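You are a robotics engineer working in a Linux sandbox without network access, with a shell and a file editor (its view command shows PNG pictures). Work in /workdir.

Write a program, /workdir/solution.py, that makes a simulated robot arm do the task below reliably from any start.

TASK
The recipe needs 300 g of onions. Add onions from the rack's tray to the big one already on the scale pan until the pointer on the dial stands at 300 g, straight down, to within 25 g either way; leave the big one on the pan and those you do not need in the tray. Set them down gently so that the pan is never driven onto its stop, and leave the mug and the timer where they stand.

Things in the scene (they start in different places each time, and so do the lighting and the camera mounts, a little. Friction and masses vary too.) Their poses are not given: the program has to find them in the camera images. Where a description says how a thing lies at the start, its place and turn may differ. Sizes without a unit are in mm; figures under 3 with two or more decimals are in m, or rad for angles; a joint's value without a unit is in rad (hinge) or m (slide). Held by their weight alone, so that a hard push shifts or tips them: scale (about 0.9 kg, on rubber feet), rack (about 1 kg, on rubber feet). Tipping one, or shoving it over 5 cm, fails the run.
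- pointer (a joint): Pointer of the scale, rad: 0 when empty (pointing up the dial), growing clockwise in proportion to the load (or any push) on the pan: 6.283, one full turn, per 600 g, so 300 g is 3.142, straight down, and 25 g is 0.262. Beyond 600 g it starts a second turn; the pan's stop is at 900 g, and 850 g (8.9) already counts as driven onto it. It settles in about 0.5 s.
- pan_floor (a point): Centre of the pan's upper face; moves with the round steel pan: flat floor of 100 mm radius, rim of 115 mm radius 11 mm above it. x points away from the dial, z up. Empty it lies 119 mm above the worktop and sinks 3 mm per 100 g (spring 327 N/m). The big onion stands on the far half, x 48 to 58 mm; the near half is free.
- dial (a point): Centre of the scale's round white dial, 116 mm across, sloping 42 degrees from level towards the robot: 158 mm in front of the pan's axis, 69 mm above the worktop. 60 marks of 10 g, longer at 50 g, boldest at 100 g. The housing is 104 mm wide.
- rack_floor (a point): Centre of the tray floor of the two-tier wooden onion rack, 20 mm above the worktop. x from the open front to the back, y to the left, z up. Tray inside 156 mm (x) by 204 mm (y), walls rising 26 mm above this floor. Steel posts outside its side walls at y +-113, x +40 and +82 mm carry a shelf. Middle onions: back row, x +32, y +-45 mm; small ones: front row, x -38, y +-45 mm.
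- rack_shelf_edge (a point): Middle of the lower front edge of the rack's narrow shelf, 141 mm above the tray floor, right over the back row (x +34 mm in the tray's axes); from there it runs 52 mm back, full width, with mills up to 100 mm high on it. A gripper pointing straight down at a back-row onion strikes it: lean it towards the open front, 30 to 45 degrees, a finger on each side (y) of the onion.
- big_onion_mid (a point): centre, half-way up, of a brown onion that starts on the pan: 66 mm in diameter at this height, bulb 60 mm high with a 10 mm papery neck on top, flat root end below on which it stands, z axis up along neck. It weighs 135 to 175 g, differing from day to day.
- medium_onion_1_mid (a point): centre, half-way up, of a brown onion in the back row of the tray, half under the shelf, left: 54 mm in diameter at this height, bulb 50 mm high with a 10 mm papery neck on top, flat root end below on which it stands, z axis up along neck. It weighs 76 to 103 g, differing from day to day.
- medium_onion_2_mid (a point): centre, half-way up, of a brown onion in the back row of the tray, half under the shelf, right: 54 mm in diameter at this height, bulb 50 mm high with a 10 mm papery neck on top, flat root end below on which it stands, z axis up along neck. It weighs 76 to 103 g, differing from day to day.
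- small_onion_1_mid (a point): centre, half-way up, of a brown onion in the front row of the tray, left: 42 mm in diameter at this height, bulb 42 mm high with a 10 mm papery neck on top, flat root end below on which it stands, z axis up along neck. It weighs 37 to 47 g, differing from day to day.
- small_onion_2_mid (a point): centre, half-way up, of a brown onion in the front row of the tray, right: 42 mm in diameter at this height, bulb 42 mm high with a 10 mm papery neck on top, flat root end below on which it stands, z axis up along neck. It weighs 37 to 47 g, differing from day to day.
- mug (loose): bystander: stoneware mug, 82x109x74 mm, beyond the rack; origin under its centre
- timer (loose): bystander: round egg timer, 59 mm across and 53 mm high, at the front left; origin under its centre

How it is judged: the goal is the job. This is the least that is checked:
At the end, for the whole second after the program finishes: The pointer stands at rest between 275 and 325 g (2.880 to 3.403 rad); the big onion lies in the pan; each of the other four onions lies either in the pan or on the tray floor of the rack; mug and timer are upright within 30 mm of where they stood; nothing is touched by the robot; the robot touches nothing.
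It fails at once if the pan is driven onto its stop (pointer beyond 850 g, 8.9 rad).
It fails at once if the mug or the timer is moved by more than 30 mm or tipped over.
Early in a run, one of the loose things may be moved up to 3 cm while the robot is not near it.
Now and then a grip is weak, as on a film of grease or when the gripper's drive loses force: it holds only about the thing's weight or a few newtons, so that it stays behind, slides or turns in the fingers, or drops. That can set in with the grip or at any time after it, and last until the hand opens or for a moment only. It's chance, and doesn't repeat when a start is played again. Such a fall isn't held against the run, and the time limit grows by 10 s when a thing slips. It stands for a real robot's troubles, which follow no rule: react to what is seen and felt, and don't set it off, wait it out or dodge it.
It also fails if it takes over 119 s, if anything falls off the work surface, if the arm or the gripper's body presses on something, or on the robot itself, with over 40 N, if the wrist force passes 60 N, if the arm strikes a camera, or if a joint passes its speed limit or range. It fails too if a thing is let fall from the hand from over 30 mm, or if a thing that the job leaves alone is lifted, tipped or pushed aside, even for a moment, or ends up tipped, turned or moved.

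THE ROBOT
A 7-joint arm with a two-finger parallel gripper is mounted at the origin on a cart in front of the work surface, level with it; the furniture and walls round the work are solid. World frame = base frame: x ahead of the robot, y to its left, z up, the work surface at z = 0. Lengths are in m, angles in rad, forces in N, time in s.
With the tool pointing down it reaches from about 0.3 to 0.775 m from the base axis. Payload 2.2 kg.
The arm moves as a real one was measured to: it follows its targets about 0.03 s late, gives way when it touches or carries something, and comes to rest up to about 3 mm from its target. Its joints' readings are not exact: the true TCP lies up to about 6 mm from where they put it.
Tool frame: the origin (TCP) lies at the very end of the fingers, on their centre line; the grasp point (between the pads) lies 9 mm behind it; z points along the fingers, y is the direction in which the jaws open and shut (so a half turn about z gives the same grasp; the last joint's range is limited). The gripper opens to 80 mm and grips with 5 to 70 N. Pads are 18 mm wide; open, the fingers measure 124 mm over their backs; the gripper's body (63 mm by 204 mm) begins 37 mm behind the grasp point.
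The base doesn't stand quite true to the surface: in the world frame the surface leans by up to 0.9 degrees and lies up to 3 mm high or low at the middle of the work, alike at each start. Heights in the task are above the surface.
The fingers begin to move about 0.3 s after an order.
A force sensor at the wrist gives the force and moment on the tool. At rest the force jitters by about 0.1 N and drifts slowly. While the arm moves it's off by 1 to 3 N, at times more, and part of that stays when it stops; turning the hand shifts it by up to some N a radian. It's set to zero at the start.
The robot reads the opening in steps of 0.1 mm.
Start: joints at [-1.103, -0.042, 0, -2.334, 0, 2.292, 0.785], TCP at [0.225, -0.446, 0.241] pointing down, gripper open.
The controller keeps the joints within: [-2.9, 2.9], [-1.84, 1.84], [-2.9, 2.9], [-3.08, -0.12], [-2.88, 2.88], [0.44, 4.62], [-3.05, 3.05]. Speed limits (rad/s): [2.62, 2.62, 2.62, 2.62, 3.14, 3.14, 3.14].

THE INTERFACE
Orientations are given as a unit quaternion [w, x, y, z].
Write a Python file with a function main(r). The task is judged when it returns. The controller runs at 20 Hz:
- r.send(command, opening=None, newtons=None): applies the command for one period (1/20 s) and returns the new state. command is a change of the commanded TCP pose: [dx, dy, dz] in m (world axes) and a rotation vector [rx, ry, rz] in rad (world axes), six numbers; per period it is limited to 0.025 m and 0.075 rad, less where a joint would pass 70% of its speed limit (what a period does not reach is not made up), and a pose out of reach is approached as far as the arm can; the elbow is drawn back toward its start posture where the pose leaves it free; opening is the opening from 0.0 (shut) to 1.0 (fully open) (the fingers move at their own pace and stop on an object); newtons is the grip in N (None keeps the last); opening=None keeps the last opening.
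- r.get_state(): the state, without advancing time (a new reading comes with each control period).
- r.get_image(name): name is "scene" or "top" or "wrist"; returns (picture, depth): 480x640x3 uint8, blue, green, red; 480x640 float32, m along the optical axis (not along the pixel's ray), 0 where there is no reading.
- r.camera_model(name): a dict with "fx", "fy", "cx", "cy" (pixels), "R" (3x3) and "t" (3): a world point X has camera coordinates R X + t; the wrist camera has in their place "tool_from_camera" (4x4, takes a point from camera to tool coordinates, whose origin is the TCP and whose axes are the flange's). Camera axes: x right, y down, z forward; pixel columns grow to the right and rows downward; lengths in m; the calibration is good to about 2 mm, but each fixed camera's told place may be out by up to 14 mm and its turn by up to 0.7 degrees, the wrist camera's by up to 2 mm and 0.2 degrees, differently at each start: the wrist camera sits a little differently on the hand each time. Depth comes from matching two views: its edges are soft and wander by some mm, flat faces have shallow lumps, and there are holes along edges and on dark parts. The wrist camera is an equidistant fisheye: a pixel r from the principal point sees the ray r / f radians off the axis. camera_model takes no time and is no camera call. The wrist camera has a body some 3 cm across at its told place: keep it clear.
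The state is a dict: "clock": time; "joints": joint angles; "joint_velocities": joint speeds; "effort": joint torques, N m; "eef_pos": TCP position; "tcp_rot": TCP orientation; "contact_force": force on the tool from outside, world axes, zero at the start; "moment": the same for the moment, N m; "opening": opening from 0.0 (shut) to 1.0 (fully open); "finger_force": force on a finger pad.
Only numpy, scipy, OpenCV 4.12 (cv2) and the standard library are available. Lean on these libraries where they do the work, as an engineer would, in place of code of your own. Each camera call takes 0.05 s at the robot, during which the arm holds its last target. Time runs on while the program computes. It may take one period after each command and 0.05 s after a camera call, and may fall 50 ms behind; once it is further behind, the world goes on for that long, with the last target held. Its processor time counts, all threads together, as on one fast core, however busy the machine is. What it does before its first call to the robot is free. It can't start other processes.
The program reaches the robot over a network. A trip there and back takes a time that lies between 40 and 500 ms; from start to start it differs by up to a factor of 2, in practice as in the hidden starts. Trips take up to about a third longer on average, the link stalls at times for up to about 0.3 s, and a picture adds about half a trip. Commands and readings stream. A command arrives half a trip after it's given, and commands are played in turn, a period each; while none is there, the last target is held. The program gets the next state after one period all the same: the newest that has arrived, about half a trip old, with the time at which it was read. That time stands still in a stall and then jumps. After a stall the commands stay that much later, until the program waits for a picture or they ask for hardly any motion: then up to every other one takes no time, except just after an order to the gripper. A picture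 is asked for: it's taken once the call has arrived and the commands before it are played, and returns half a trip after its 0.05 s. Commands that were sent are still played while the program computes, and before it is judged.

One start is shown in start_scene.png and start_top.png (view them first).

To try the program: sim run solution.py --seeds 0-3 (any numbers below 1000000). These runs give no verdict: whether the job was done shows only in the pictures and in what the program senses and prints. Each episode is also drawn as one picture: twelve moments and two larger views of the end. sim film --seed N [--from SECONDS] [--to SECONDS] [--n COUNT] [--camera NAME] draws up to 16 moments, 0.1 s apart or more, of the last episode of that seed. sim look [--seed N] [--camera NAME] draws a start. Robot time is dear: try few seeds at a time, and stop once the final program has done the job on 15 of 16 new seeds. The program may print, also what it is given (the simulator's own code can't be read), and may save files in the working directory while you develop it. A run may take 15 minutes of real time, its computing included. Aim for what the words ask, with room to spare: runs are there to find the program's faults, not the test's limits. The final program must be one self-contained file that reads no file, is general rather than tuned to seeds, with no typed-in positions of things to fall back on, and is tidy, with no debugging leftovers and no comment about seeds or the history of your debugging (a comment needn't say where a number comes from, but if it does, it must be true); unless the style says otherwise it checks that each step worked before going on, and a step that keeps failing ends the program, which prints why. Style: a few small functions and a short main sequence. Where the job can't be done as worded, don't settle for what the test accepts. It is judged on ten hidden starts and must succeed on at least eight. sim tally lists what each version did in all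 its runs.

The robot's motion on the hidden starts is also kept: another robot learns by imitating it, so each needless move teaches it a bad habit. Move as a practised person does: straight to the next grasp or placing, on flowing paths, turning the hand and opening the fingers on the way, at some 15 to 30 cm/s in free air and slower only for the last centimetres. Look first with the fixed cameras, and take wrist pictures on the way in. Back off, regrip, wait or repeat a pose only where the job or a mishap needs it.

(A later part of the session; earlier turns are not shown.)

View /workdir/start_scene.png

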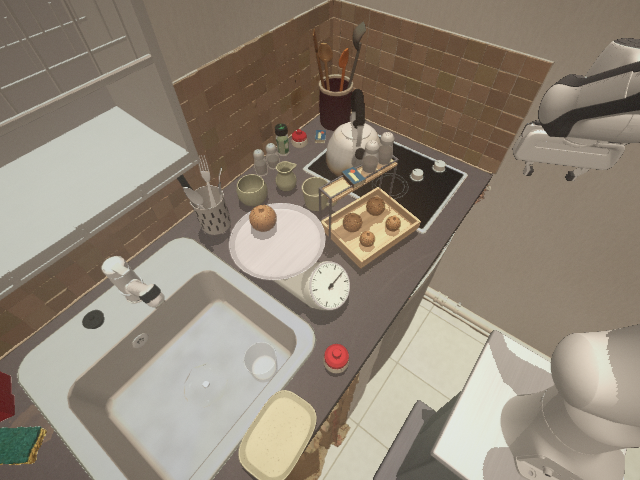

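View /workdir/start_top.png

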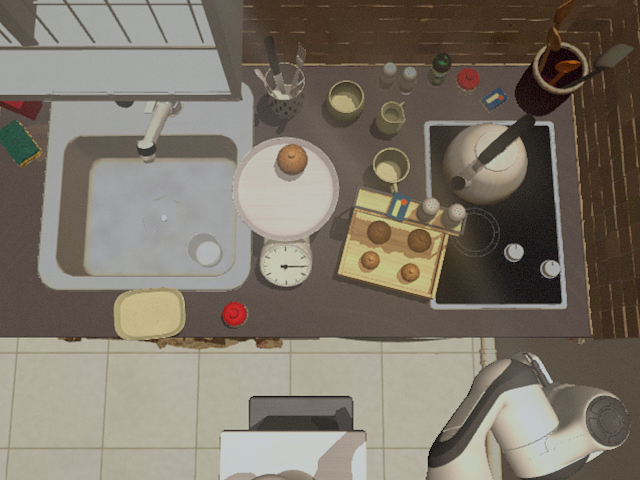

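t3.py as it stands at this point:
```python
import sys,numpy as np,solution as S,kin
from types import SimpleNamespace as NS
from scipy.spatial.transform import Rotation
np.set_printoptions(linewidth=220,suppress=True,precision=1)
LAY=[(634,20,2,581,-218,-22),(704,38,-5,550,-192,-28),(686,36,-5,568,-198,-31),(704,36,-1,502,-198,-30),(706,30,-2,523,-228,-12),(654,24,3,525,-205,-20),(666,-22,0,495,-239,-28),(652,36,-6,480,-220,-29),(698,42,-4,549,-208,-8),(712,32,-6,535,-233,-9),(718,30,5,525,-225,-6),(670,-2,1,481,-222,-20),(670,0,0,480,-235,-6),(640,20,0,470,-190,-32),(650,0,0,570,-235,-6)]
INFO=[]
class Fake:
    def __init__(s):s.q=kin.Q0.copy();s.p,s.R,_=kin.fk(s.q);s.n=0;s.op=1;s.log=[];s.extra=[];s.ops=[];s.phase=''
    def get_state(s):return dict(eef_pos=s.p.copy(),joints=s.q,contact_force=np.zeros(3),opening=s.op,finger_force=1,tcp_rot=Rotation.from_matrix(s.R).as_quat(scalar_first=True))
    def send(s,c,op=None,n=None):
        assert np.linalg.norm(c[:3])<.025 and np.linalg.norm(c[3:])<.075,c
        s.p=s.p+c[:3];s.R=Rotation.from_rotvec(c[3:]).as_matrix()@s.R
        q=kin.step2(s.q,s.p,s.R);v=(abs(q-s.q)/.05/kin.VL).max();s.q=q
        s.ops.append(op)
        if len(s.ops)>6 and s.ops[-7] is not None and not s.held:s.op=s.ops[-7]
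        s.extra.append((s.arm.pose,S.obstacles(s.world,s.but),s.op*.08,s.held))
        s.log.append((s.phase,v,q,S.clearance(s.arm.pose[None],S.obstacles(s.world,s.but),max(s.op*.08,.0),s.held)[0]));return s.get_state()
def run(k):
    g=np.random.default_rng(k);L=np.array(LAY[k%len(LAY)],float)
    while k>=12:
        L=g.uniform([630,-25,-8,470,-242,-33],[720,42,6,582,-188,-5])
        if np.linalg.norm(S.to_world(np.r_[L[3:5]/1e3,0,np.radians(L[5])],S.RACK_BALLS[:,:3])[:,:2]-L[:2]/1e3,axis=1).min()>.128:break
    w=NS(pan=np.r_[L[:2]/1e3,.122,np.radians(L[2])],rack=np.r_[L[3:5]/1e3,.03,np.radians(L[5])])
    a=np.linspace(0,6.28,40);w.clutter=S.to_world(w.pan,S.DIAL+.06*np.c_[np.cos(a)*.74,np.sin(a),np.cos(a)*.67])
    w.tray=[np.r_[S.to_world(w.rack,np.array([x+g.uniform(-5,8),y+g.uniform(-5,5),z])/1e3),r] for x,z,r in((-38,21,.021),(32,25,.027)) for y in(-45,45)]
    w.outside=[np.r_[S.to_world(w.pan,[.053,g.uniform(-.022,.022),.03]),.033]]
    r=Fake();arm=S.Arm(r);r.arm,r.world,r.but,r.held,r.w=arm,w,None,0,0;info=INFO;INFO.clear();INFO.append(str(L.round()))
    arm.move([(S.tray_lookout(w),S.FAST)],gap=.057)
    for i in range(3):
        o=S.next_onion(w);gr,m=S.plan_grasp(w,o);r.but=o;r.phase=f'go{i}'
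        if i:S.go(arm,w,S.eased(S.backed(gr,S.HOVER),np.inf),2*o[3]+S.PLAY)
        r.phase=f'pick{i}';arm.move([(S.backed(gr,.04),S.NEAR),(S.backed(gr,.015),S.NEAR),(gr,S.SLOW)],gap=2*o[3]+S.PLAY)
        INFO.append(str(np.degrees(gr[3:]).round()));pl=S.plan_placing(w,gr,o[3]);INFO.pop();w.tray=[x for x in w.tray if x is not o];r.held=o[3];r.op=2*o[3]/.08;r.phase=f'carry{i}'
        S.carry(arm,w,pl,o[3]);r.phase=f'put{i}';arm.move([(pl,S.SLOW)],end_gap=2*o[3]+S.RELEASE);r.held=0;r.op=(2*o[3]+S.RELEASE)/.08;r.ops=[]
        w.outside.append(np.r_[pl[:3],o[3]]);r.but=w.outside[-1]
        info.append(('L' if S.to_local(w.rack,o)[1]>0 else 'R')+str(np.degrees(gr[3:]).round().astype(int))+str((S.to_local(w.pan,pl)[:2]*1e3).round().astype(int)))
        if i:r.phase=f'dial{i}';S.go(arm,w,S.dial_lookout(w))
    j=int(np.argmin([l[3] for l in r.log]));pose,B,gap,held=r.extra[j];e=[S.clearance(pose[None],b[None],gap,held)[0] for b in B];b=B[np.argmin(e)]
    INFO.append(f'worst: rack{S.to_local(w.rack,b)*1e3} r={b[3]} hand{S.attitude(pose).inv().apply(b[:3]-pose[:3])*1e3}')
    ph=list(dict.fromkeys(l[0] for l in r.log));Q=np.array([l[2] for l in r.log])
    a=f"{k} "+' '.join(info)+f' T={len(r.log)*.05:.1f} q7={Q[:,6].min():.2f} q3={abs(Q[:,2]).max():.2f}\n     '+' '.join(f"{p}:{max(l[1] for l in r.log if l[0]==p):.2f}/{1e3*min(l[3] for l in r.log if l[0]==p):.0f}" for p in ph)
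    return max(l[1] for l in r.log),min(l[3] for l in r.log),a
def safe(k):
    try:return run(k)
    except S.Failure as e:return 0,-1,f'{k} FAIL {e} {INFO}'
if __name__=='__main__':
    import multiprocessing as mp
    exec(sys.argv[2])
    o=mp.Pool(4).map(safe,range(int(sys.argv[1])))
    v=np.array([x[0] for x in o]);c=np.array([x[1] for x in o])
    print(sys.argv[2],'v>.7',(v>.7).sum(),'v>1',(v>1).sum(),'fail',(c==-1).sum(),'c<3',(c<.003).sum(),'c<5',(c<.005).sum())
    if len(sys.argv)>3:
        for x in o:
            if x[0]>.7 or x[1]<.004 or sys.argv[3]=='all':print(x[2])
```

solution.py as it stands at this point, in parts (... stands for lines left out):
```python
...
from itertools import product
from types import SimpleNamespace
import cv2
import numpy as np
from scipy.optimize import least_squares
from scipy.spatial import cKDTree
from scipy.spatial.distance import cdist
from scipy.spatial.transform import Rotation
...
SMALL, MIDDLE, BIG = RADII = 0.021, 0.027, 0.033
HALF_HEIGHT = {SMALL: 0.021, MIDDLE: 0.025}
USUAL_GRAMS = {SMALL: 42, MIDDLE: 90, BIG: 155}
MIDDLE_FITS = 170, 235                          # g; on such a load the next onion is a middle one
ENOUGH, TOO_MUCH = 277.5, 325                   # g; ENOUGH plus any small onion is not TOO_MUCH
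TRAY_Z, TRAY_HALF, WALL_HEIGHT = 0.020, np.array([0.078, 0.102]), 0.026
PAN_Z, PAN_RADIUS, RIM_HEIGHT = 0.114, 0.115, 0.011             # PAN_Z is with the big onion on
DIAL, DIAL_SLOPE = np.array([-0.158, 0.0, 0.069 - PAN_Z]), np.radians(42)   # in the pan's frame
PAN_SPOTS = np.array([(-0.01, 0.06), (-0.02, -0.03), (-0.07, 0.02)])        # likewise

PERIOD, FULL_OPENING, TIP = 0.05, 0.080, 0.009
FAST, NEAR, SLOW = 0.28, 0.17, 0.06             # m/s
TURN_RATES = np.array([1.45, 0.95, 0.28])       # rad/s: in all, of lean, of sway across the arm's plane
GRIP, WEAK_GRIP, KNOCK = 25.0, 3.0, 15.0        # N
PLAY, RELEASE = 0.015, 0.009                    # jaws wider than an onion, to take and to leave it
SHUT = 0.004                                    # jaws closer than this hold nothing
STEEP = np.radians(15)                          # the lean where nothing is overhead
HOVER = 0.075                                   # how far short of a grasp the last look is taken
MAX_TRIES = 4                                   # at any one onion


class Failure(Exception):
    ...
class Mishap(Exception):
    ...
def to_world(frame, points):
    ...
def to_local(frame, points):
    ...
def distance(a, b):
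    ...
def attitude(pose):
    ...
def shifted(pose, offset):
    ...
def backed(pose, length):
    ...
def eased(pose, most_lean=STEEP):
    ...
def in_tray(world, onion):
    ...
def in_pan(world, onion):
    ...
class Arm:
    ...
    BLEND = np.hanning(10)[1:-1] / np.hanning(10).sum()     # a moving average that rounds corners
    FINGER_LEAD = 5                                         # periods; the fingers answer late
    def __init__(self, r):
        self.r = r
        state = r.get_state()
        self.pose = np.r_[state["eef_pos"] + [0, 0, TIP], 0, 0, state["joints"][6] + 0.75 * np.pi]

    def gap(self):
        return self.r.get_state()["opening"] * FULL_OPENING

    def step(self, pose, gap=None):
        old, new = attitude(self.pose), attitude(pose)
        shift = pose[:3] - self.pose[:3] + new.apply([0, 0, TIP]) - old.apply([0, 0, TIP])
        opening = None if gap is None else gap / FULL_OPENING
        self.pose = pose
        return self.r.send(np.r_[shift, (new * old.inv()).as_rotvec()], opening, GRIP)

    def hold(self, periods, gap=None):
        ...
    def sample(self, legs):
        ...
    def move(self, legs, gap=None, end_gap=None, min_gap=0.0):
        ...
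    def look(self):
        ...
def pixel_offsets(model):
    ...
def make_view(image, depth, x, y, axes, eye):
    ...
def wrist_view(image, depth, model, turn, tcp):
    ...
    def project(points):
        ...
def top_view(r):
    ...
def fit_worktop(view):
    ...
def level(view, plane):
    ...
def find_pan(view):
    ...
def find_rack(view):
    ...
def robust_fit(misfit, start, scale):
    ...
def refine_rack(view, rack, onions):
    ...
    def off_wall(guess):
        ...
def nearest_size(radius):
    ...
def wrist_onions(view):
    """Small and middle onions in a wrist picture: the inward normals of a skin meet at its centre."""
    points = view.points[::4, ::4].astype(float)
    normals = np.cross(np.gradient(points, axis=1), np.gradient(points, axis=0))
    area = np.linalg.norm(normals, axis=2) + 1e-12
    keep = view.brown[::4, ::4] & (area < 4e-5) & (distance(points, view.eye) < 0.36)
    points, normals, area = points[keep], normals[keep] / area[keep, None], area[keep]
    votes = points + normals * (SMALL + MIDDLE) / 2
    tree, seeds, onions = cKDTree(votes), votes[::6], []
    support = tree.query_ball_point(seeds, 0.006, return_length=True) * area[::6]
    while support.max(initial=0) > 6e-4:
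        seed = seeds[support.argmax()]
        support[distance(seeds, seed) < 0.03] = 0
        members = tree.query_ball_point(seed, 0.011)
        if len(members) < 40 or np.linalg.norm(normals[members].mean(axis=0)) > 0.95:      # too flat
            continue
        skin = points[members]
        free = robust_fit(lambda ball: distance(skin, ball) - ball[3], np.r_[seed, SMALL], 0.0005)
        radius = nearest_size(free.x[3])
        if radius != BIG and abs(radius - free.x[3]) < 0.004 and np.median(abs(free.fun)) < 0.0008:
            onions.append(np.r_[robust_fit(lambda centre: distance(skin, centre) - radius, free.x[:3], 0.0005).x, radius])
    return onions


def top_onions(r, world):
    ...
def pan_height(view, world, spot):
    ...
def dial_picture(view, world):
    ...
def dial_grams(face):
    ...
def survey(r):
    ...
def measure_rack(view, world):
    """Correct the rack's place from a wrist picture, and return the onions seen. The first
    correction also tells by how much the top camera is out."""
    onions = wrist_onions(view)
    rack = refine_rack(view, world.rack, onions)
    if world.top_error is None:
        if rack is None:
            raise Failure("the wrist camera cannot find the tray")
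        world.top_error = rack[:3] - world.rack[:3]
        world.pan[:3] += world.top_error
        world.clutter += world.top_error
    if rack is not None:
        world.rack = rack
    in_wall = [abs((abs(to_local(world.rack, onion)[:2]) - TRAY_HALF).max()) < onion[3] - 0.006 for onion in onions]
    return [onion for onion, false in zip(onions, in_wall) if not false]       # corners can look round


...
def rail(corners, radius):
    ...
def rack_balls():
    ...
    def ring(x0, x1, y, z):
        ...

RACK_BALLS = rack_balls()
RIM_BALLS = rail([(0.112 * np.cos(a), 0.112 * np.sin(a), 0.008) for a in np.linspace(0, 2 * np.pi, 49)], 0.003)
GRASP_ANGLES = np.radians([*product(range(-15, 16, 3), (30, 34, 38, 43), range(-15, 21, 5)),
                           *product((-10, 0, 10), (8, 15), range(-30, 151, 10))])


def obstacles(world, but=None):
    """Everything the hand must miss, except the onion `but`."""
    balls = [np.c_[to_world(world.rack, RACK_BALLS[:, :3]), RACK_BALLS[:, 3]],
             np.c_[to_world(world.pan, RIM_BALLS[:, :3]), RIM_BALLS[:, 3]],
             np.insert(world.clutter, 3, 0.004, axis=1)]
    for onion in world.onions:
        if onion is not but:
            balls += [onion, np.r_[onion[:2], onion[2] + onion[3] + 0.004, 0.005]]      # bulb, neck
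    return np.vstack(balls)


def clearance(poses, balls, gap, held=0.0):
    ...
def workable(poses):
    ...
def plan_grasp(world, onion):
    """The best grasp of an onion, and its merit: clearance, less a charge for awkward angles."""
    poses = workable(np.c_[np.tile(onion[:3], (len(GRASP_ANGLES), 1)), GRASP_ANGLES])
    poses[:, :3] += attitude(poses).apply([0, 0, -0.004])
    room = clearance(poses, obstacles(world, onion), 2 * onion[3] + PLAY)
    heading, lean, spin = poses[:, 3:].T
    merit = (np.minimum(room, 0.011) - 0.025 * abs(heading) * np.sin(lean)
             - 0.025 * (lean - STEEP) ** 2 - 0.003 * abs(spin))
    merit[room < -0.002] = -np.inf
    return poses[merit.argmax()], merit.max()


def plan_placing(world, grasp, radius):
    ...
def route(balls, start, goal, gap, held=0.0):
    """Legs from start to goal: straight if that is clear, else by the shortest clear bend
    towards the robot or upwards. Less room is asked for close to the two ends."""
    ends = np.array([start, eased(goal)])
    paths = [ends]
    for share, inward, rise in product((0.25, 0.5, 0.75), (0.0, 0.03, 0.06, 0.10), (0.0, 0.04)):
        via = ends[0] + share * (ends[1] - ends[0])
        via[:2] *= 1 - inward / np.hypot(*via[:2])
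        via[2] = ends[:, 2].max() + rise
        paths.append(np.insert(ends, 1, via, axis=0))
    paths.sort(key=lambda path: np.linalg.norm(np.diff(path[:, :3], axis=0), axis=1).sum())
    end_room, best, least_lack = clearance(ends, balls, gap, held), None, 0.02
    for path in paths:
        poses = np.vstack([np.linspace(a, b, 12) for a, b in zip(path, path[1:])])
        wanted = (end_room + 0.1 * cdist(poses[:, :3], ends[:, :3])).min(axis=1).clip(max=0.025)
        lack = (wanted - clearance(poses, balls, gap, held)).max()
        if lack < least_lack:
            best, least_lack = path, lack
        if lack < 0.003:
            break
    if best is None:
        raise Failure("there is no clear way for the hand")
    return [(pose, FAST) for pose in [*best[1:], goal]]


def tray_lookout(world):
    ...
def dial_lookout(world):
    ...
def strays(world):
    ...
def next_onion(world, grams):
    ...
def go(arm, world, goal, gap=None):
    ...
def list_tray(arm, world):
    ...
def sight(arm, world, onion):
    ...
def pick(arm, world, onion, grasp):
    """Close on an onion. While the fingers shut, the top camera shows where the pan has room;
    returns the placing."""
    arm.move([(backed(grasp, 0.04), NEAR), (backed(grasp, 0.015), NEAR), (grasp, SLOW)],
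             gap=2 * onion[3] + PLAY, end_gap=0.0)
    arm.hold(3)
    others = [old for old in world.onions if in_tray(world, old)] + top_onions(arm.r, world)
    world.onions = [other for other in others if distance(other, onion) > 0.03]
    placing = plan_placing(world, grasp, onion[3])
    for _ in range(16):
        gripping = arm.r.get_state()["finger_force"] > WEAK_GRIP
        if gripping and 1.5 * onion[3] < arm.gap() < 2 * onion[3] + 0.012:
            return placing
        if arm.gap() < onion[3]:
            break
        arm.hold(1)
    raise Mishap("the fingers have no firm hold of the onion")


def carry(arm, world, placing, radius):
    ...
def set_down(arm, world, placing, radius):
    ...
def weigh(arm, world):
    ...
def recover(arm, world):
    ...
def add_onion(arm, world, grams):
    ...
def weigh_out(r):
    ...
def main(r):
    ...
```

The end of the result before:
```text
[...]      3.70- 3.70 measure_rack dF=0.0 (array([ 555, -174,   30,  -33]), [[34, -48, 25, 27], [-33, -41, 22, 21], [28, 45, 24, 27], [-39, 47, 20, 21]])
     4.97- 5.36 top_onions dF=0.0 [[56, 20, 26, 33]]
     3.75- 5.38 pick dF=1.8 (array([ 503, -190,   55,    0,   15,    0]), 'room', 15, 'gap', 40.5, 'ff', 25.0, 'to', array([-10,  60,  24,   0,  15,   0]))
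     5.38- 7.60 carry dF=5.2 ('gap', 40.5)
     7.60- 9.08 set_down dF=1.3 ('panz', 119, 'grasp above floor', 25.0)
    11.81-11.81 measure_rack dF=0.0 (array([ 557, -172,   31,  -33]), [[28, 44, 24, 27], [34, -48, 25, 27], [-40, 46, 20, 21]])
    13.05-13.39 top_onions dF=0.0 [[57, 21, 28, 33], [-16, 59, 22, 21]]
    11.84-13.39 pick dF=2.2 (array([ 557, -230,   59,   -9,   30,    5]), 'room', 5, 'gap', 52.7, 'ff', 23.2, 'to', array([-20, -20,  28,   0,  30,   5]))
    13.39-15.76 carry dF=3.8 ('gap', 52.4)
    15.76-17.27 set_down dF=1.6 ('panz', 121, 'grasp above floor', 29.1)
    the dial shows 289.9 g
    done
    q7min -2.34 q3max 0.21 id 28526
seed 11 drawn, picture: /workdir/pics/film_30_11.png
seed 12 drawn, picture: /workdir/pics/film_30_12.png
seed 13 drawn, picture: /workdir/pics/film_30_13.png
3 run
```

```bash
cd /workdir; sim film --seed 12 --from 11.6 --to 17.6 --n 16 --camera wrist; python3 - <<'E'
s=open('t3.py').read()
s=s.replace("w.tray=[np.r_","w.onions=[np.r_").replace("w.outside=[np.r_","w.onions+=[np.r_")
s=s.replace("    r=Fake();","""    while MOVE:
        i=g.integers(5);o=w.onions[i].copy();a=g.uniform(0,6.3);o[:2]+=g.uniform(.015,.03)*np.array([np.cos(a),np.sin(a)])
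        ok=(abs(S.to_local(w.rack,o)[:2])<S.TRAY_HALF-o[3]).all() if i<4 else np.hypot(*S.to_local(w.pan,o)[:2])<.08
        if ok and all(S.distance(o,x)>o[3]+x[3]+.002 for j,x in enumerate(w.onions) if j!=i):w.onions[i]=o;INFO0=f'moved{i}{(S.to_local(w.rack if i<4 else w.pan,o)*1e3).round()}';break
    r=Fake();""").replace("INFO.append(str(L.round()))","INFO.append(str(L.round())+(INFO0 if MOVE else ''))").replace("INFO=[]\n","INFO=[];MOVE=0\n")
s=s.replace("S.next_onion(w)","S.next_onion(w,[155,197,260][i])").replace("w.tray=[x for x in w.tray if","w.onions=[x for x in w.onions if").replace("w.outside","w.onions").replace("except S.Failure","except (S.Failure,S.Mishap)").replace("x[1]<.004","x[1]<.001").replace("x[0]>.7","x[0]>.9")
s=s.replace("[630,-25,-8,470,-242,-33],[720,42,6,582,-188,-5]","[630,-25,-8,470,-242,-34],[720,50,6,582,-170,-5]")
open('t3.py','w').write(s)
E
export OPENBLAS_NUM_THREADS=1; python3 t3.py 120 "" v | cut -c1-260; python3 t3.py 120 "MOVE=1" v | cut -c1-260
```

```text
picture: /workdir/pics/part_0_12.png
 v>.7 3 v>1 1 fail 1 c<3 1 c<5 120
44 FAIL there is no clear way for the hand ['[ 715.   45.    2.  472. -185.   -8.]', 'R[0 8 0][-10  60]']
67 [ 658.    2.   -7.  572. -226.  -34.] R[ 0 15  0][-10  60] R[-6 30  5][-20 -30] L[15 34  0][-70  20] worst: rack[-90.9 285.8 116. ] r=0.021 hand[0.  0.  7.9] T=21.7 q7=-2.66 q3=0.60
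     :0.38/44 pick0:0.20/16 carry0:0.31/16 put0:0.04/15 go1:0.43/4 pick1:0.22/7 carry1:0.48/9 put1:0.05/22 dial1:0.45/22 go2:0.48/23 pick2:0.28/10 carry2:1.12/8 put2:0.08/13 dial2:1.55/12
MOVE=1 v>.7 1 v>1 0 fail 15 c<3 31 c<5 120
1 [ 704.   38.   -5.  550. -192.  -28.]moved0[-25. -60.  21.] L[ 0 15  0][-10  60] R[-3 30  5][-20 -30] R[ 0 15  0][-70  20] worst: rack[ -27.3 -106.    22. ] r=0.004 hand[  4.4 -45.3   6.9] T=21.6 q7=-2.46 q3=0.21
     :0.38/42 pick0:0.17/10 carry0:0.33/11 put0:0.04/15 go1:0.44/4 pick1:0.21/8 carry1:0.49/4 put1:0.05/14 dial1:0.44/14 go2:0.14/56 pick2:0.20/-0 carry2:0.33/7 put2:0.04/14 dial2:0.25/13
8 FAIL no onion of the size needed can be reached ['[ 698.   42.   -4.  549. -208.   -8.]moved2[ 37. -27.  25.]', 'R[10  8  0][-10  60]']
12 [ 653.   46.   -5.  490. -217.  -27.]moved2[ 18. -29.  25.] R[ 0 15  0][-10  60] R[-3 30  5][-20 -30] L[ 0 15  0][-70  20] worst: rack[28.4 42.6 25. ] r=0.027 hand[ 0.2 72.5  8.9] T=21.2 q7=-2.44 q3=0.23
     :0.39/27 pick0:0.23/11 carry0:0.37/9 put0:0.04/15 go1:0.46/4 pick1:0.23/-2 carry1:0.53/6 put1:0.05/18 dial1:0.45/24 go2:0.12/52 pick2:0.22/11 carry2:0.36/13 put2:0.05/13 dial2:0.26/12
19 [ 668.   44.   -4.  477. -220.  -13.]moved3[11. 50. 25.] R[10 15 20][-10  60] L[ 0 30 -5][-20 -30] L[0 8 0][-70  20] worst: rack[-38.9  49.2  21. ] r=0.021 hand[45.4 -2.2 -3.2] T=21.1 q7=-2.51 q3=0.18
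     :0.39/34 pick0:0.23/11 carry0:0.37/11 put0:0.04/14 go1:0.46/4 pick1:0.24/4 carry1:0.54/-2 put1:0.05/23 dial1:0.45/23 go2:0.13/41 pick2:0.21/10 carry2:0.33/17 put2:0.04/14 dial2:0.36/12
21 [ 700.   20.    2.  480. -197.   -6.]moved1[-29.  64.  21.] R[0 8 0][-10  60] R[15 30  0][-20 -30] L[ 0 15 30][-70  20] worst: rack[-11.7 106.   22. ] r=0.004 hand[13.6 42.9  5.6] T=22.2 q7=-2.76 q3=0.35
     :0.39/35 pick0:0.23/10 carry0:0.40/10 put0:0.04/14 go1:0.46/4 pick1:0.34/10 carry1:0.43/5 put1:0.05/17 dial1:0.43/17 go2:0.30/21 pick2:0.24/-0 carry2:0.40/2 put2:0.05/16 dial2:0.50/12
25 FAIL no onion of the size needed can be reached ['[ 644.  -25.   -5.  511. -242.  -28.]moved3[20. 24. 25.]', 'R[10  8  0][-10  60]']
26 FAIL no onion of the size needed can be reached ['[ 687.  -12.   -0.  490. -206.  -24.]moved3[40. 21. 25.]', 'R[10  8  0][-10  60]']
30 [ 676.   41.   -6.  537. -235.   -6.]moved3[19. 60. 25.] R[10  8 10][-10  60] R[ 0 38  5][-20 -30] L[10  8  0][-70  20] worst: rack[ 38.   58.4 145. ] r=0.004 hand[-23.8 103.6 -39.2] T=22.0 q7=-2.62 q3=0.25
     :0.39/45 pick0:0.21/10 carry0:0.28/10 put0:0.04/14 go1:0.49/-2 pick1:0.20/-2 carry1:0.51/-3 put1:0.06/19 dial1:0.51/24 go2:0.12/50 pick2:0.18/11 carry2:0.29/4 put2:0.04/13 dial2:0.37/12
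39 FAIL there is no room on the pan ['[ 675.   15.   -6.  504. -200.  -11.]moved4[ 27. -27.  30.]', 'R[10  8  0][-10  60]', 'L[ 6 30 -5][-50   0]', '[ 0. 15.  0.]']
44 FAIL there is no clear way for the hand ['[ 715.   45.    2.  472. -185.   -8.]moved4[42. -3. 30.]', 'R[0 8 0][-10  60]']
47 [ 697.   32.   -1.  482. -172.  -25.]moved1[-55.  59.  21.] R[10  8  0][-10  60] R[ 0 34  5][-20 -20] L[ 0 15  0][-70  20] worst: rack[-58.6 106.   22. ] r=0.004 hand[-7.  46.2  7.7] T=21.7 q7=-2.62 q3=0.16
     :0.38/26 pick0:0.24/12 carry0:0.39/12 put0:0.04/15 go1:0.52/4 pick1:0.23/8 carry1:0.55/8 put1:0.05/13 dial1:0.50/13 go2:0.26/36 pick2:0.24/1 carry2:0.41/1 put2:0.05/14 dial2:0.24/14
49 [ 663.   19.   -3.  540. -195.  -34.]moved1[-23.  52.  21.] R[ 0 15  0][-10  60] R[-6 34 10][-20 -20] L[10 15  0][-70  20] worst: rack[-107.4  128.1   64.1] r=0.004 hand[ 23.5 107.4 -39. ] T=20.5 q7=-2.67 q3=0.22
     :0.38/33 pick0:0.22/17 carry0:0.34/19 put0:0.04/14 go1:0.48/4 pick1:0.23/8 carry1:0.52/8 put1:0.06/15 dial1:0.51/14 go2:0.16/16 pick2:0.20/0 carry2:0.32/0 put2:0.05/13 dial2:0.25/14
51 [ 715.   -2.   -4.  495. -185.  -28.]moved1[-43.  65.  21.] R[ 0 15  0][-10  60] R[ 0 34 10][-10 -40] L[  0  15 -30][-60  20] worst: rack[-82.   90.3  22. ] r=0.004 hand[ 8.9 44.8 -4.6] T=21.6 q7=-2.89 q3=0.25
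     :0.38/26 pick0:0.24/11 carry0:0.40/12 put0:0.04/15 go1:0.50/4 pick1:0.22/7 carry1:0.54/7 put1:0.05/11 dial1:0.48/11 go2:0.30/18 pick2:0.22/-1 carry2:0.37/2 put2:0.04/12 dial2:0.33/11
54 FAIL no onion of the size needed can be reached ['[ 650.   14.   -7.  535. -236.  -21.]moved1[-34.  74.  21.]', 'R[ 0 15  0][-10  60]', 'L[-3 30 -5][-20 -30]']
67 FAIL no onion of the size needed can be reached ['[ 658.    2.   -7.  572. -226.  -34.]moved1[-33.  70.  21.]', 'R[ 0 15  0][-10  60]', 'R[-6 30  5][-20 -30]']
70 [ 649.  -25.    3.  496. -241.  -24.]moved1[-46.  70.  21.] R[  0  15 -10][-10  60] L[ 0 30  0][-20 -20] L[ 0  8 50][-70  20] worst: rack[-27.3 106.   22. ] r=0.004 hand[12.1 39.   6.2] T=20.3 q7=-2.53 q3=0.26
     :0.39/33 pick0:0.22/11 carry0:0.36/14 put0:0.04/15 go1:0.45/4 pick1:0.22/10 carry1:0.51/10 put1:0.06/7 dial1:0.52/7 go2:0.37/14 pick2:0.19/-2 carry2:0.31/-0 put2:0.05/10 dial2:0.51/7
72 FAIL no onion of the size needed can be reached ['[ 705.  -24.   -5.  483. -190.  -25.]moved0[-23. -68.  21.]', 'L[ 0 15 10][-10  60]', 'R[ 0 34  5][-10 -40]']
73 FAIL no onion of the size needed can be reached ['[ 674.   -2.   -4.  580. -226.  -33.]moved2[ 41. -64.  25.]', 'R[0 8 0][-10  60]']
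75 FAIL no onion of the size needed can be reached ['[ 713.   46.    4.  471. -212.  -10.]moved2[ 40. -21.  25.]', 'R[10  8  0][-10  60]']
82 FAIL no onion of the size needed can be reached ['[ 720.   39.   -5.  580. -213.   -7.]moved3[41. 24. 25.]', 'R[10  8  0][-10  50]']
83 FAIL no onion of the size needed can be reached ['[ 658.  -22.    1.  504. -217.  -27.]moved3[26. 18. 25.]', 'R[10  8  0][-10  50]']
95 [ 679.   43.   -5.  513. -212.  -20.]moved3[16. 35. 25.] R[ 0 15  0][-10  60] L[ 0 30 10][-20 -30] L[ 0 15  0][-70  20] worst: rack[-32.7  44.2  21. ] r=0.021 hand[45.5  2.3 -2.9] T=20.8 q7=-2.43 q3=0.23
     :0.39/39 pick0:0.21/11 carry0:0.36/11 put0:0.04/15 go1:0.45/4 pick1:0.22/5 carry1:0.51/-2 put1:0.05/17 dial1:0.44/24 go2:0.14/56 pick2:0.21/15 carry2:0.35/20 put2:0.05/14 dial2:0.25/12
98 FAIL no onion of the size needed can be reached ['[ 715.   39.   -7.  503. -236.  -24.]moved0[-42. -73.  21.]', 'L[ 0 15  0][-10  60]', 'R[ 0 30  0][-20 -30]']
105 [ 687.   49.   -7.  527. -213.  -28.]moved1[-57.  38.  21.] R[ 0  8 10][-10  60] R[ 0 34  5][-20 -30] L[ 0  8 10][-70  20] worst: rack[-82.   35.3  22. ] r=0.004 hand[24.7 -2.2 -0.3] T=21.6 q7=-2.39 q3=0.22
     :0.39/36 pick0:0.22/12 carry0:0.29/12 put0:0.04/15 go1:0.49/4 pick1:0.21/8 carry1:0.52/8 put1:0.05/16 dial1:0.51/24 go2:0.11/56 pick2:0.19/10 carry2:0.30/-0 put2:0.04/13 dial2:0.38/11
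106 [ 659.  -11.   -3.  476. -196.  -32.]moved1[-56.  40.  21.] R[10  8  0][-10  60] R[-3 34  5][-60  10] L[ 0 15 10][-10 -10] worst: rack[-82.   35.3  22. ] r=0.004 hand[25.6 -1.5 -0.2] T=21.0 q7=-2.62 q3=0.21
     :0.39/17 pick0:0.24/11 carry0:0.33/11 put0:0.04/15 go1:0.52/4 pick1:0.23/7 carry1:0.55/7 put1:0.06/17 dial1:0.53/16 go2:0.20/55 pick2:0.24/8 carry2:0.40/1 put2:0.04/6 dial2:0.36/7
113 FAIL no onion of the size needed can be reached ['[ 649.   43.    4.  491. -171.  -12.]moved2[ 22. -28.  25.]', 'R[ 0  8 10][-10  60]']
117 [ 709.  -13.    0.  510. -205.  -25.]moved0[-36. -66.  21.] L[ 0 15  0][-10  50] R[ 3 34 10][  0 -50] R[ 0 15 40][-70  30] worst: rack[ -58.6 -106.    22. ] r=0.004 hand[-11.9 -44.3   2.9] T=22.1 q7=-2.48 q3=0.26
     :0.39/34 pick0:0.18/11 carry0:0.36/11 put0:0.04/17 go1:0.49/4 pick1:0.22/5 carry1:0.52/6 put1:0.05/9 dial1:0.48/9 go2:0.21/15 pick2:0.21/-1 carry2:0.36/5 put2:0.04/13 dial2:0.50/12
119 FAIL no onion of the size needed can be reached ['[ 716.   30.    3.  486. -188.  -33.]moved2[ 32. -24.  25.]', 'R[  0  15 -20][-10  60]']
```

```bash
cd /workdir; python3 - <<'E'
s=open('solution.py').read()
s=s.replace("PLAY, RELEASE = 0.015, 0.009                    # jaws wider than an onion, to take and to leave it","PLAY, TIGHT_PLAY = 0.015, 0.009                 # how much wider than an onion the jaws open").replace("RELEASE","TIGHT_PLAY")
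s=s.replace('''def obstacles(world, but=None):
    """Everything the hand must miss, except the onion `but`."""''','''def obstacles(world, but=None, give=0.0):
    """Everything the hand must miss, except the onion `but`; other bulbs may yield by `give`."""''')
s=s.replace("balls += [onion, np.r_[onion[:2], onion[2] + onion[3] + 0.004, 0.005]]      # bulb, neck","neck = np.r_[onion[:2], onion[2] + onion[3] + 0.004, 0.005]\n            balls += [onion - [0, 0, 0, give], neck]")
s=s.replace('''less a charge for awkward angles."""''','''less a charge for awkward angles.
    At a pinch the jaws are kept tight and may brush a neighbour."""''')
s=s.replace("    merit[room < -0.002] = -np.inf\n","    merit[clearance(poses, obstacles(world, onion, 0.007), 2 * onion[3] + TIGHT_PLAY) < -0.001] = -np.inf\n")
s=s.replace('''    arm.move([(backed(grasp, 0.04), NEAR), (backed(grasp, 0.015), NEAR), (grasp, SLOW)],
             gap=2 * onion[3] + PLAY, end_gap=0.0)''','''    roomy = clearance(grasp[None], obstacles(world, onion), 2 * onion[3] + PLAY)[0] > 0.003
    arm.move([(backed(grasp, 0.04), NEAR), (backed(grasp, 0.015), NEAR), (grasp, SLOW)],
             gap=2 * onion[3] + (PLAY if roomy else TIGHT_PLAY), end_gap=0.0)''')
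s=s.replace("(0.0, 0.03, 0.06, 0.10), (0.0, 0.04)","(0.0, 0.03, 0.06, 0.10, 0.15), (0.0, 0.04)")
open('solution.py','w').write(s)
E
sed -i 's/S.RELEASE/S.TIGHT_PLAY/g' t3.py; export OPENBLAS_NUM_THREADS=1; python3 t3.py 120 "" v | cut -c1-260; python3 t3.py 120 "MOVE=1" v | grep -E "FAIL|fail" | cut -c1-260
```

View /workdir/pics/part_0_12.png

```text
 v>.7 3 v>1 1 fail 0 c<3 0 c<5 120
67 [ 658.    2.   -7.  572. -226.  -34.] R[ 0 15  0][-10  60] R[-6 30  5][-20 -30] L[15 34  0][-70  20] worst: rack[-90.9 285.8 116. ] r=0.021 hand[0.  0.  7.9] T=21.7 q7=-2.66 q3=0.60
     :0.38/44 pick0:0.20/16 carry0:0.31/16 put0:0.04/15 go1:0.43/4 pick1:0.22/7 carry1:0.48/9 put1:0.05/22 dial1:0.45/22 go2:0.48/23 pick2:0.28/10 carry2:1.12/8 put2:0.08/13 dial2:1.55/12
MOVE=1 v>.7 1 v>1 0 fail 8 c<3 30 c<5 120
26 FAIL no onion of the size needed can be reached ['[ 687.  -12.   -0.  490. -206.  -24.]moved3[40. 21. 25.]', 'R[10  8  0][-10  60]']
39 FAIL there is no room on the pan ['[ 675.   15.   -6.  504. -200.  -11.]moved4[ 27. -27.  30.]', 'R[10  8  0][-10  60]', 'L[ 6 30 -5][-50   0]', '[ 0. 15.  0.]']
54 FAIL no onion of the size needed can be reached ['[ 650.   14.   -7.  535. -236.  -21.]moved1[-34.  74.  21.]', 'R[ 0 15  0][-10  60]', 'L[-3 30 -5][-20 -30]']
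70 FAIL no onion of the size needed can be reached ['[ 649.  -25.    3.  496. -241.  -24.]moved1[-46.  70.  21.]', 'R[  0  15 -10][-10  60]', 'L[ 0 30  0][-20 -20]']
72 FAIL no onion of the size needed can be reached ['[ 705.  -24.   -5.  483. -190.  -25.]moved0[-23. -68.  21.]', 'L[ 0 15 10][-10  60]', 'R[ 0 34  5][-10 -40]']
73 FAIL no onion of the size needed can be reached ['[ 674.   -2.   -4.  580. -226.  -33.]moved2[ 41. -64.  25.]', 'R[0 8 0][-10  60]']
83 FAIL no onion of the size needed can be reached ['[ 658.  -22.    1.  504. -217.  -27.]moved3[26. 18. 25.]', 'R[10  8  0][-10  50]']
98 FAIL no onion of the size needed can be reached ['[ 715.   39.   -7.  503. -236.  -24.]moved0[-42. -73.  21.]', 'L[ 0 15  0][-10  60]', 'R[ 0 30  0][-20 -30]']
```

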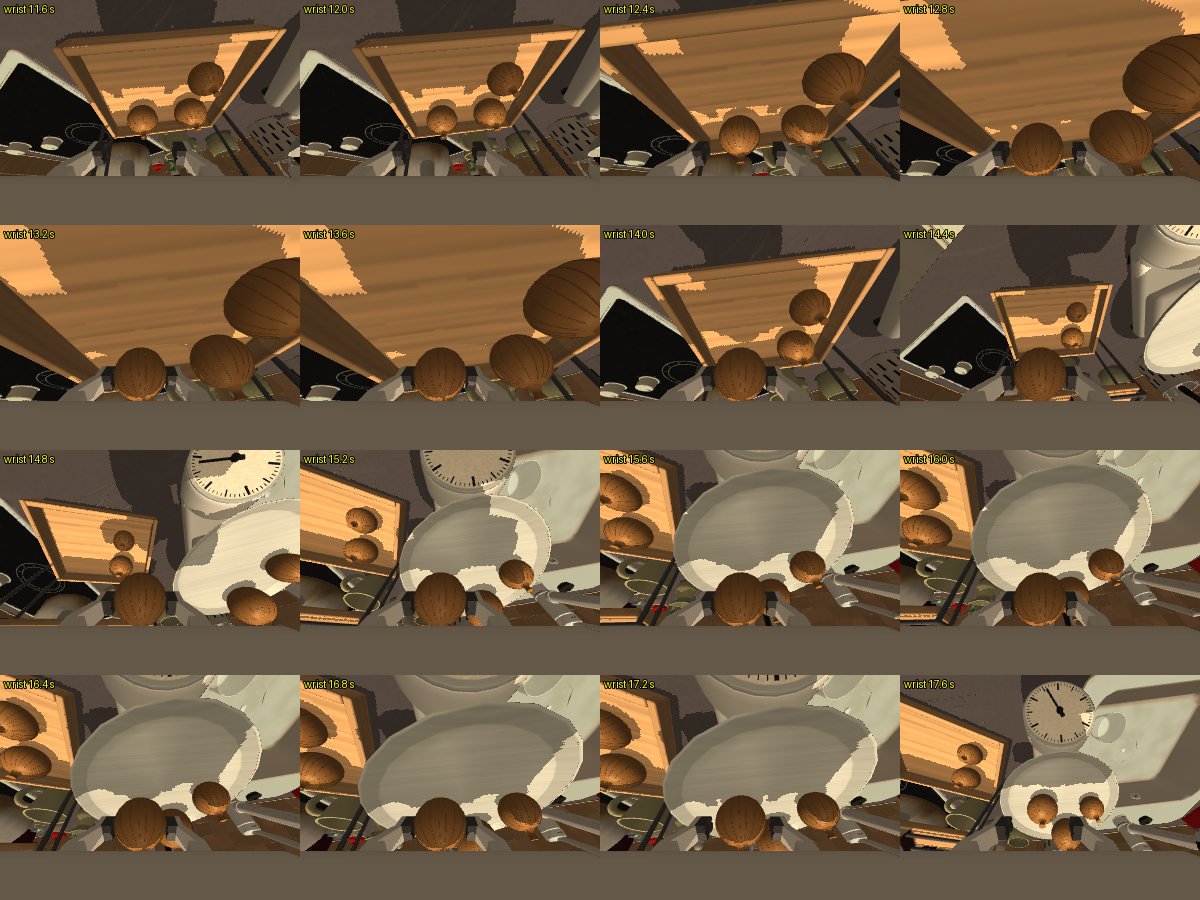

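```bash
cd /workdir; awk 'length>120{print FILENAME": "FNR": "length}' solution.py; python3 -m pyflakes solution.py 2>/dev/null; sed -n 20,48p solution.py; sed -n '/^# -* steps/,$p' solution.py
```

```text
solution.py: 306: 122
from scipy.spatial.transform import Rotation

cv2.setNumThreads(1)

SMALL, MIDDLE, BIG = RADII = 0.021, 0.027, 0.033
HALF_HEIGHT = {SMALL: 0.021, MIDDLE: 0.025}
USUAL_GRAMS = {SMALL: 42, MIDDLE: 90, BIG: 155}
MIDDLE_FITS = 170, 235                          # g; on such a load the next onion is a middle one
ENOUGH, TOO_MUCH = 277.5, 325                   # g; ENOUGH plus any small onion is not TOO_MUCH

TRAY_Z, TRAY_HALF, WALL_HEIGHT = 0.020, np.array([0.078, 0.102]), 0.026
PAN_Z, PAN_RADIUS, RIM_HEIGHT = 0.114, 0.115, 0.011             # PAN_Z is with the big onion on
DIAL, DIAL_SLOPE = np.array([-0.158, 0.0, 0.069 - PAN_Z]), np.radians(42)   # in the pan's frame
PAN_SPOTS = np.array([(-0.01, 0.06), (-0.02, -0.03), (-0.07, 0.02)])        # likewise

PERIOD, FULL_OPENING, TIP = 0.05, 0.080, 0.009
FAST, NEAR, SLOW = 0.28, 0.17, 0.06             # m/s
TURN_RATES = np.array([1.45, 0.95, 0.28])       # rad/s: in all, of lean, of sway across the arm's plane
GRIP, WEAK_GRIP, KNOCK = 25.0, 3.0, 15.0        # N
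PLAY, TIGHT_PLAY = 0.015, 0.009                 # how much wider than an onion the jaws open
SHUT = 0.004                                    # jaws closer than this hold nothing
STEEP = np.radians(15)                          # the lean where nothing is overhead
HOVER = 0.075                                   # how far short of a grasp the last look is taken
MAX_TRIES = 4                                   # at any one onion


class Failure(Exception):
    """The job cannot go on."""

# ---------------------------------------------------------------- steps

def go(arm, world, goal, gap=None):
    """Take the empty hand to a pose, first drawing it back from whatever it is close to."""
    balls = obstacles(world)
    cramped = clearance(arm.pose[None], balls, arm.gap(), SMALL)[0] < 0.01
    free = eased(backed(arm.pose, 0.055) if cramped else arm.pose)
    arm.move([(free, NEAR)] + route(balls, free, goal, gap or arm.gap()), gap)


def list_tray(arm, world):
    world.onions = [onion for onion in measure_rack(arm.look(), world) if in_tray(world, onion)]


def sight(arm, world, onion):
    """Go to just short of an onion, unless the hand is there, and measure it and its
    neighbours anew. Returns the grasp."""
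    for looks in range(3):
        grasp, merit = plan_grasp(world, onion)
        if merit == -np.inf:
            raise Mishap("the fingers cannot get round the onion")
        hover = eased(backed(grasp, HOVER), np.inf)
        there = distance(hover, arm.pose) < 0.06 and abs(hover - arm.pose)[3:].max() < 0.55
        if there and (looks or in_tray(world, onion)):
            return grasp
        go(arm, world, hover, 2 * onion[3] + PLAY)
        seen = measure_rack(arm.look(), world)
        if not any(distance(new, onion) < 0.036 for new in seen):
            raise Mishap("the onion is not where it was")
        for new in sorted(seen, key=lambda new: -distance(new, onion)):
            known = min(world.onions, key=lambda old: distance(old, new))
            if distance(known, new) < 0.036:
                known[:] = new
            elif in_tray(world, new):
                world.onions.append(new)
    raise Mishap("the onion keeps moving")


def pick(arm, world, onion, grasp):
    """Close on an onion. While the fingers shut, the top camera shows where the pan has room;
    returns the placing."""
    roomy = clearance(grasp[None], obstacles(world, onion), 2 * onion[3] + PLAY)[0] > 0.003
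    arm.move([(backed(grasp, 0.04), NEAR), (backed(grasp, 0.015), NEAR), (grasp, SLOW)],
             gap=2 * onion[3] + (PLAY if roomy else TIGHT_PLAY), end_gap=0.0)
    arm.hold(3)
    others = [old for old in world.onions if in_tray(world, old)] + top_onions(arm.r, world)
    world.onions = [other for other in others if distance(other, onion) > 0.03]
    placing = plan_placing(world, grasp, onion[3])
    for _ in range(16):
        gripping = arm.r.get_state()["finger_force"] > WEAK_GRIP
        if gripping and 1.5 * onion[3] < arm.gap() < 2 * onion[3] + 0.012:
            return placing
        if arm.gap() < onion[3]:
            break
        arm.hold(1)
    raise Mishap("the fingers have no firm hold of the onion")


def carry(arm, world, placing, radius):
    """Draw the onion out along the fingers and bring it over its spot, just clear of the rim.
    One that has slid but still hangs in the fingers is carried on higher."""
    for height, min_gap in (RIM_HEIGHT + 0.024, 1.5 * radius), (RIM_HEIGHT + 0.05, SHUT):
        above = shifted(placing, [0, 0, height])
        rise = max(above[2] - arm.pose[2], 0)
        free = eased(backed(arm.pose, min(HOVER, rise)))
        out = backed(free, (above[2] - free[2]) / np.cos(free[4]))
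        legs = [(backed(arm.pose, min(0.03, rise)), NEAR), (free, FAST), (out, FAST)]
        try:
            arm.move(legs + route(obstacles(world), out, above, 2 * radius, radius), min_gap=min_gap)
            return
        except Mishap:
            arm.look()
            if arm.gap() < SHUT:
                raise
    raise Failure("cannot bring the onion to the pan")


def set_down(arm, world, placing, radius):
    """Measure the gap between the held onion and the pan's floor, close it, and let go."""
    view = arm.look()
    if arm.gap() < SHUT:
        raise Mishap("the onion slipped")
    held = [onion[:3] for onion in wrist_onions(view) if distance(onion, arm.pose) < radius + 0.015]
    centre = held[0] if held else backed(arm.pose, -0.004)[:3]
    world.pan[2] = pan_height(view, world, placing)
    rest = np.r_[placing[:2], world.pan[2] + HALF_HEIGHT[radius] - 0.001]
    down = np.r_[arm.pose[:3] + rest - centre, placing[3:]]
    over = np.r_[down[:2], arm.pose[2], down[3:]]
    arm.move([(over, NEAR), (shifted(down, [0, 0, 0.01]), 2 * SLOW), (down, SLOW)],
             end_gap=2 * radius + TIGHT_PLAY, min_gap=SHUT)
    arm.hold(4)
    world.onions.append(np.r_[rest, radius])


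def weigh(arm, world):
    """Draw back to where the wrist camera faces the dial, and read it."""
    go(arm, world, dial_lookout(world))
    for _ in range(3):
        face = dial_picture(arm.look(), world)
        grams = None if face is None else dial_grams(face)
        if grams is not None:
            print(f"the dial shows {grams:.1f} g")
            return grams
    raise Failure("cannot read the dial")


def recover(arm, world):
    """Withdraw the hand and find all the onions anew. Returns how many are off the pan."""
    if arm.r.get_state()["finger_force"] > 0 and arm.gap() > SHUT:
        arm.hold(10, min(arm.gap() + TIGHT_PLAY, FULL_OPENING))
    go(arm, world, tray_lookout(world), 2 * SMALL + PLAY)
    list_tray(arm, world)
    world.onions += top_onions(arm.r, world)
    return sum(not in_pan(world, onion) for onion in world.onions)


def add_onion(arm, world, grams):
    """Move one onion to the pan; returns its usual weight."""
    onion = next_onion(world, grams)
    placing = pick(arm, world, onion, sight(arm, world, onion))
    carry(arm, world, placing, onion[3])
    set_down(arm, world, placing, onion[3])
    return USUAL_GRAMS[onion[3]]


def weigh_out(r):
    world, arm = survey(r), Arm(r)
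    arm.move([(tray_lookout(world), FAST)], gap=2 * SMALL + PLAY)
    list_tray(arm, world)
    grams, off_pan, mishaps = USUAL_GRAMS[BIG], 4, 0
    while grams < ENOUGH:
        try:
            grams += add_onion(arm, world, grams)
            unsure, off_pan, mishaps = False, off_pan - 1, 0
        except Mishap as mishap:
            mishaps += 1
            if mishaps == MAX_TRIES:
                raise Failure(mishap)
            print(f"{mishap}; looking again")
            found = recover(arm, world)
            unsure, off_pan = found < off_pan, found            # one may have dropped into the pan
        if unsure or (grams > MIDDLE_FITS[1] and not mishaps):
            grams = weigh(arm, world)
    if grams > TOO_MUCH:
        raise Failure("the pan holds too much")
    if strays(world):
        raise Failure("an onion lies on the worktop where the hand cannot get it")


def main(r):
    try:
        weigh_out(r)
        print("done")
    except (Failure, Mishap) as reason:
        print(f"stopped: {reason}")
```

```bash
cd /workdir; python3 - <<'E'
s=open('solution.py').read()
s=s.replace('''first drawing it back from whatever it is close to."""
    balls = obstacles(world)
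    cramped = clearance(arm.pose[None], balls, arm.gap(), SMALL)[0] < 0.01
    free = eased(backed(arm.pose, 0.055) if cramped else arm.pose)
    arm.move([(free, NEAR)] + route(balls, free, goal, gap or arm.gap()), gap)''','''first drawing it back if it is down among the onions."""
    floor = world.pan if in_pan(world, arm.pose) else world.rack
    free = eased(backed(arm.pose, 0.055) if arm.pose[2] - floor[2] < 0.08 else arm.pose)
    arm.move([(free, NEAR)] + route(obstacles(world), free, goal, gap or arm.gap()), gap)''')
s=s.replace('''    def step(self''','''    def grip(self):
        return self.r.get_state()["finger_force"]

    def holds(self, radius):
        """Whether the fingers still have an onion, if only by its neck."""
        return self.gap() > 1.5 * radius or (self.gap() > SHUT and self.grip() > 0)

    def step(self''')
s=s.replace('''            if arm.gap() < SHUT:
                raise
''','''            if not arm.holds(radius):
                raise
''').replace('''    if arm.gap() < SHUT:
        raise Mishap("the onion slipped")''','''    if not arm.holds(radius):
        raise Mishap("the onion slipped")''')
s=s.replace('''        gripping = arm.r.get_state()["finger_force"] > WEAK_GRIP
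        if gripping and''','''        if arm.grip() > WEAK_GRIP and''').replace('if arm.r.get_state()["finger_force"] > 0 and','if arm.grip() > 0 and')
s=s.replace('''    others = [old for old in world.onions if in_tray(world, old)] + top_onions(arm.r, world)
    world.onions = [other for other in others if distance(other, onion) > 0.03]
''','''    seen = top_onions(arm.r, world)
    unseen = [old for old in world.onions if all(distance(old, new) > 0.036 for new in seen)]
    world.onions = [other for other in seen + unseen if distance(other, onion) > 0.03]
''')
s=s.replace('''            onions.append(np.r_[robust_fit(lambda centre: distance(skin, centre) - radius, free.x[:3], 0.0005).x, radius])''','''            sized = robust_fit(lambda centre: distance(skin, centre) - radius, free.x[:3], 0.0005)
            onions.append(np.r_[sized.x, radius])''')
s=s.replace("""    in_wall = [abs((abs(to_local(world.rack, onion)[:2]) - TRAY_HALF).max()) < onion[3] - 0.006 for onion in onions]
    return [onion for onion, false in zip(onions, in_wall) if not false]       # corners can look round
""","""    return [onion for onion in onions       # a ball that cuts a wall is only a corner looking round
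            if abs((abs(to_local(world.rack, onion)[:2]) - TRAY_HALF).max()) > onion[3] - 0.006]
""")
open('solution.py','w').write(s)
E
sim run solution.py --seeds 100-107
```

```text
seed 100: ran (34.46 s, 0.38 s of it while the program computed)
  peaks (forces smoothed over 0.04 s; joint_speed as a share of its limit): {'wrist_N': 2.82, 'joint_speed': 0.57}
  printed:
    the dial shows 275.5 g
    the onion slipped; looking again
    the dial shows 313.6 g
    done
seed 101: ran (20.21 s, 0.12 s of it while the program computed)
  peaks (forces smoothed over 0.04 s; joint_speed as a share of its limit): {'wrist_N': 3.05, 'joint_speed': 0.55}
  printed:
    the dial shows 295.8 g
    done
seed 102: ran (21.46 s, 0.18 s of it while the program computed)
  peaks (forces smoothed over 0.04 s; joint_speed as a share of its limit): {'wrist_N': 6.38, 'joint_speed': 0.58}
  printed:
    the dial shows 292.9 g
    done
seed 103: ran (28.37 s, 0.22 s of it while the program computed)
  peaks (forces smoothed over 0.04 s; joint_speed as a share of its limit): {'wrist_N': 4.88, 'joint_speed': 0.53}
  printed:
    the dial shows 266.4 g
    the dial shows 310.4 g
    done
seed 104: ran (28.69 s, 0.26 s of it while the program computed)
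  peaks (forces smoothed over 0.04 s; joint_speed as a share of its limit): {'wrist_N': 3.19, 'joint_speed': 0.55}
  printed:
    the dial shows 275.6 g
    the dial shows 311.4 g
    done
seed 105: ran (37.87 s, 0.59 s of it while the program computed)
  peaks (forces smoothed over 0.04 s; joint_speed as a share of its limit): {'wrist_N': 4.79, 'joint_speed': 0.56}
  printed:
    the dial shows 273.6 g
    the onion slipped; looking again
    the dial shows 312.9 g
    done
seed 106: ran (20.78 s, 0.28 s of it while the program computed)
  peaks (forces smoothed over 0.04 s; joint_speed as a share of its limit): {'wrist_N': 4.92, 'joint_speed': 0.57}
  printed:
    the dial shows 312.6 g
    done
seed 107: ran (21.35 s, 0.18 s of it while the program computed)
  peaks (forces smoothed over 0.04 s; joint_speed as a share of its limit): {'wrist_N': 2.88, 'joint_speed': 0.49}
  printed:
    the dial shows 306.0 g
    done
seed 100 drawn, picture: /workdir/pics/film_38_100.png
seed 101 drawn, picture: /workdir/pics/film_38_101.png
seed 102 drawn, picture: /workdir/pics/film_38_102.png
seed 103 drawn, picture: /workdir/pics/film_38_103.png
seed 104 drawn, picture: /workdir/pics/film_38_104.png
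seed 105 drawn, picture: /workdir/pics/film_38_105.png
seed 106 drawn, picture: /workdir/pics/film_38_106.png
seed 107 drawn, picture: /workdir/pics/film_38_107.png
8 run
```

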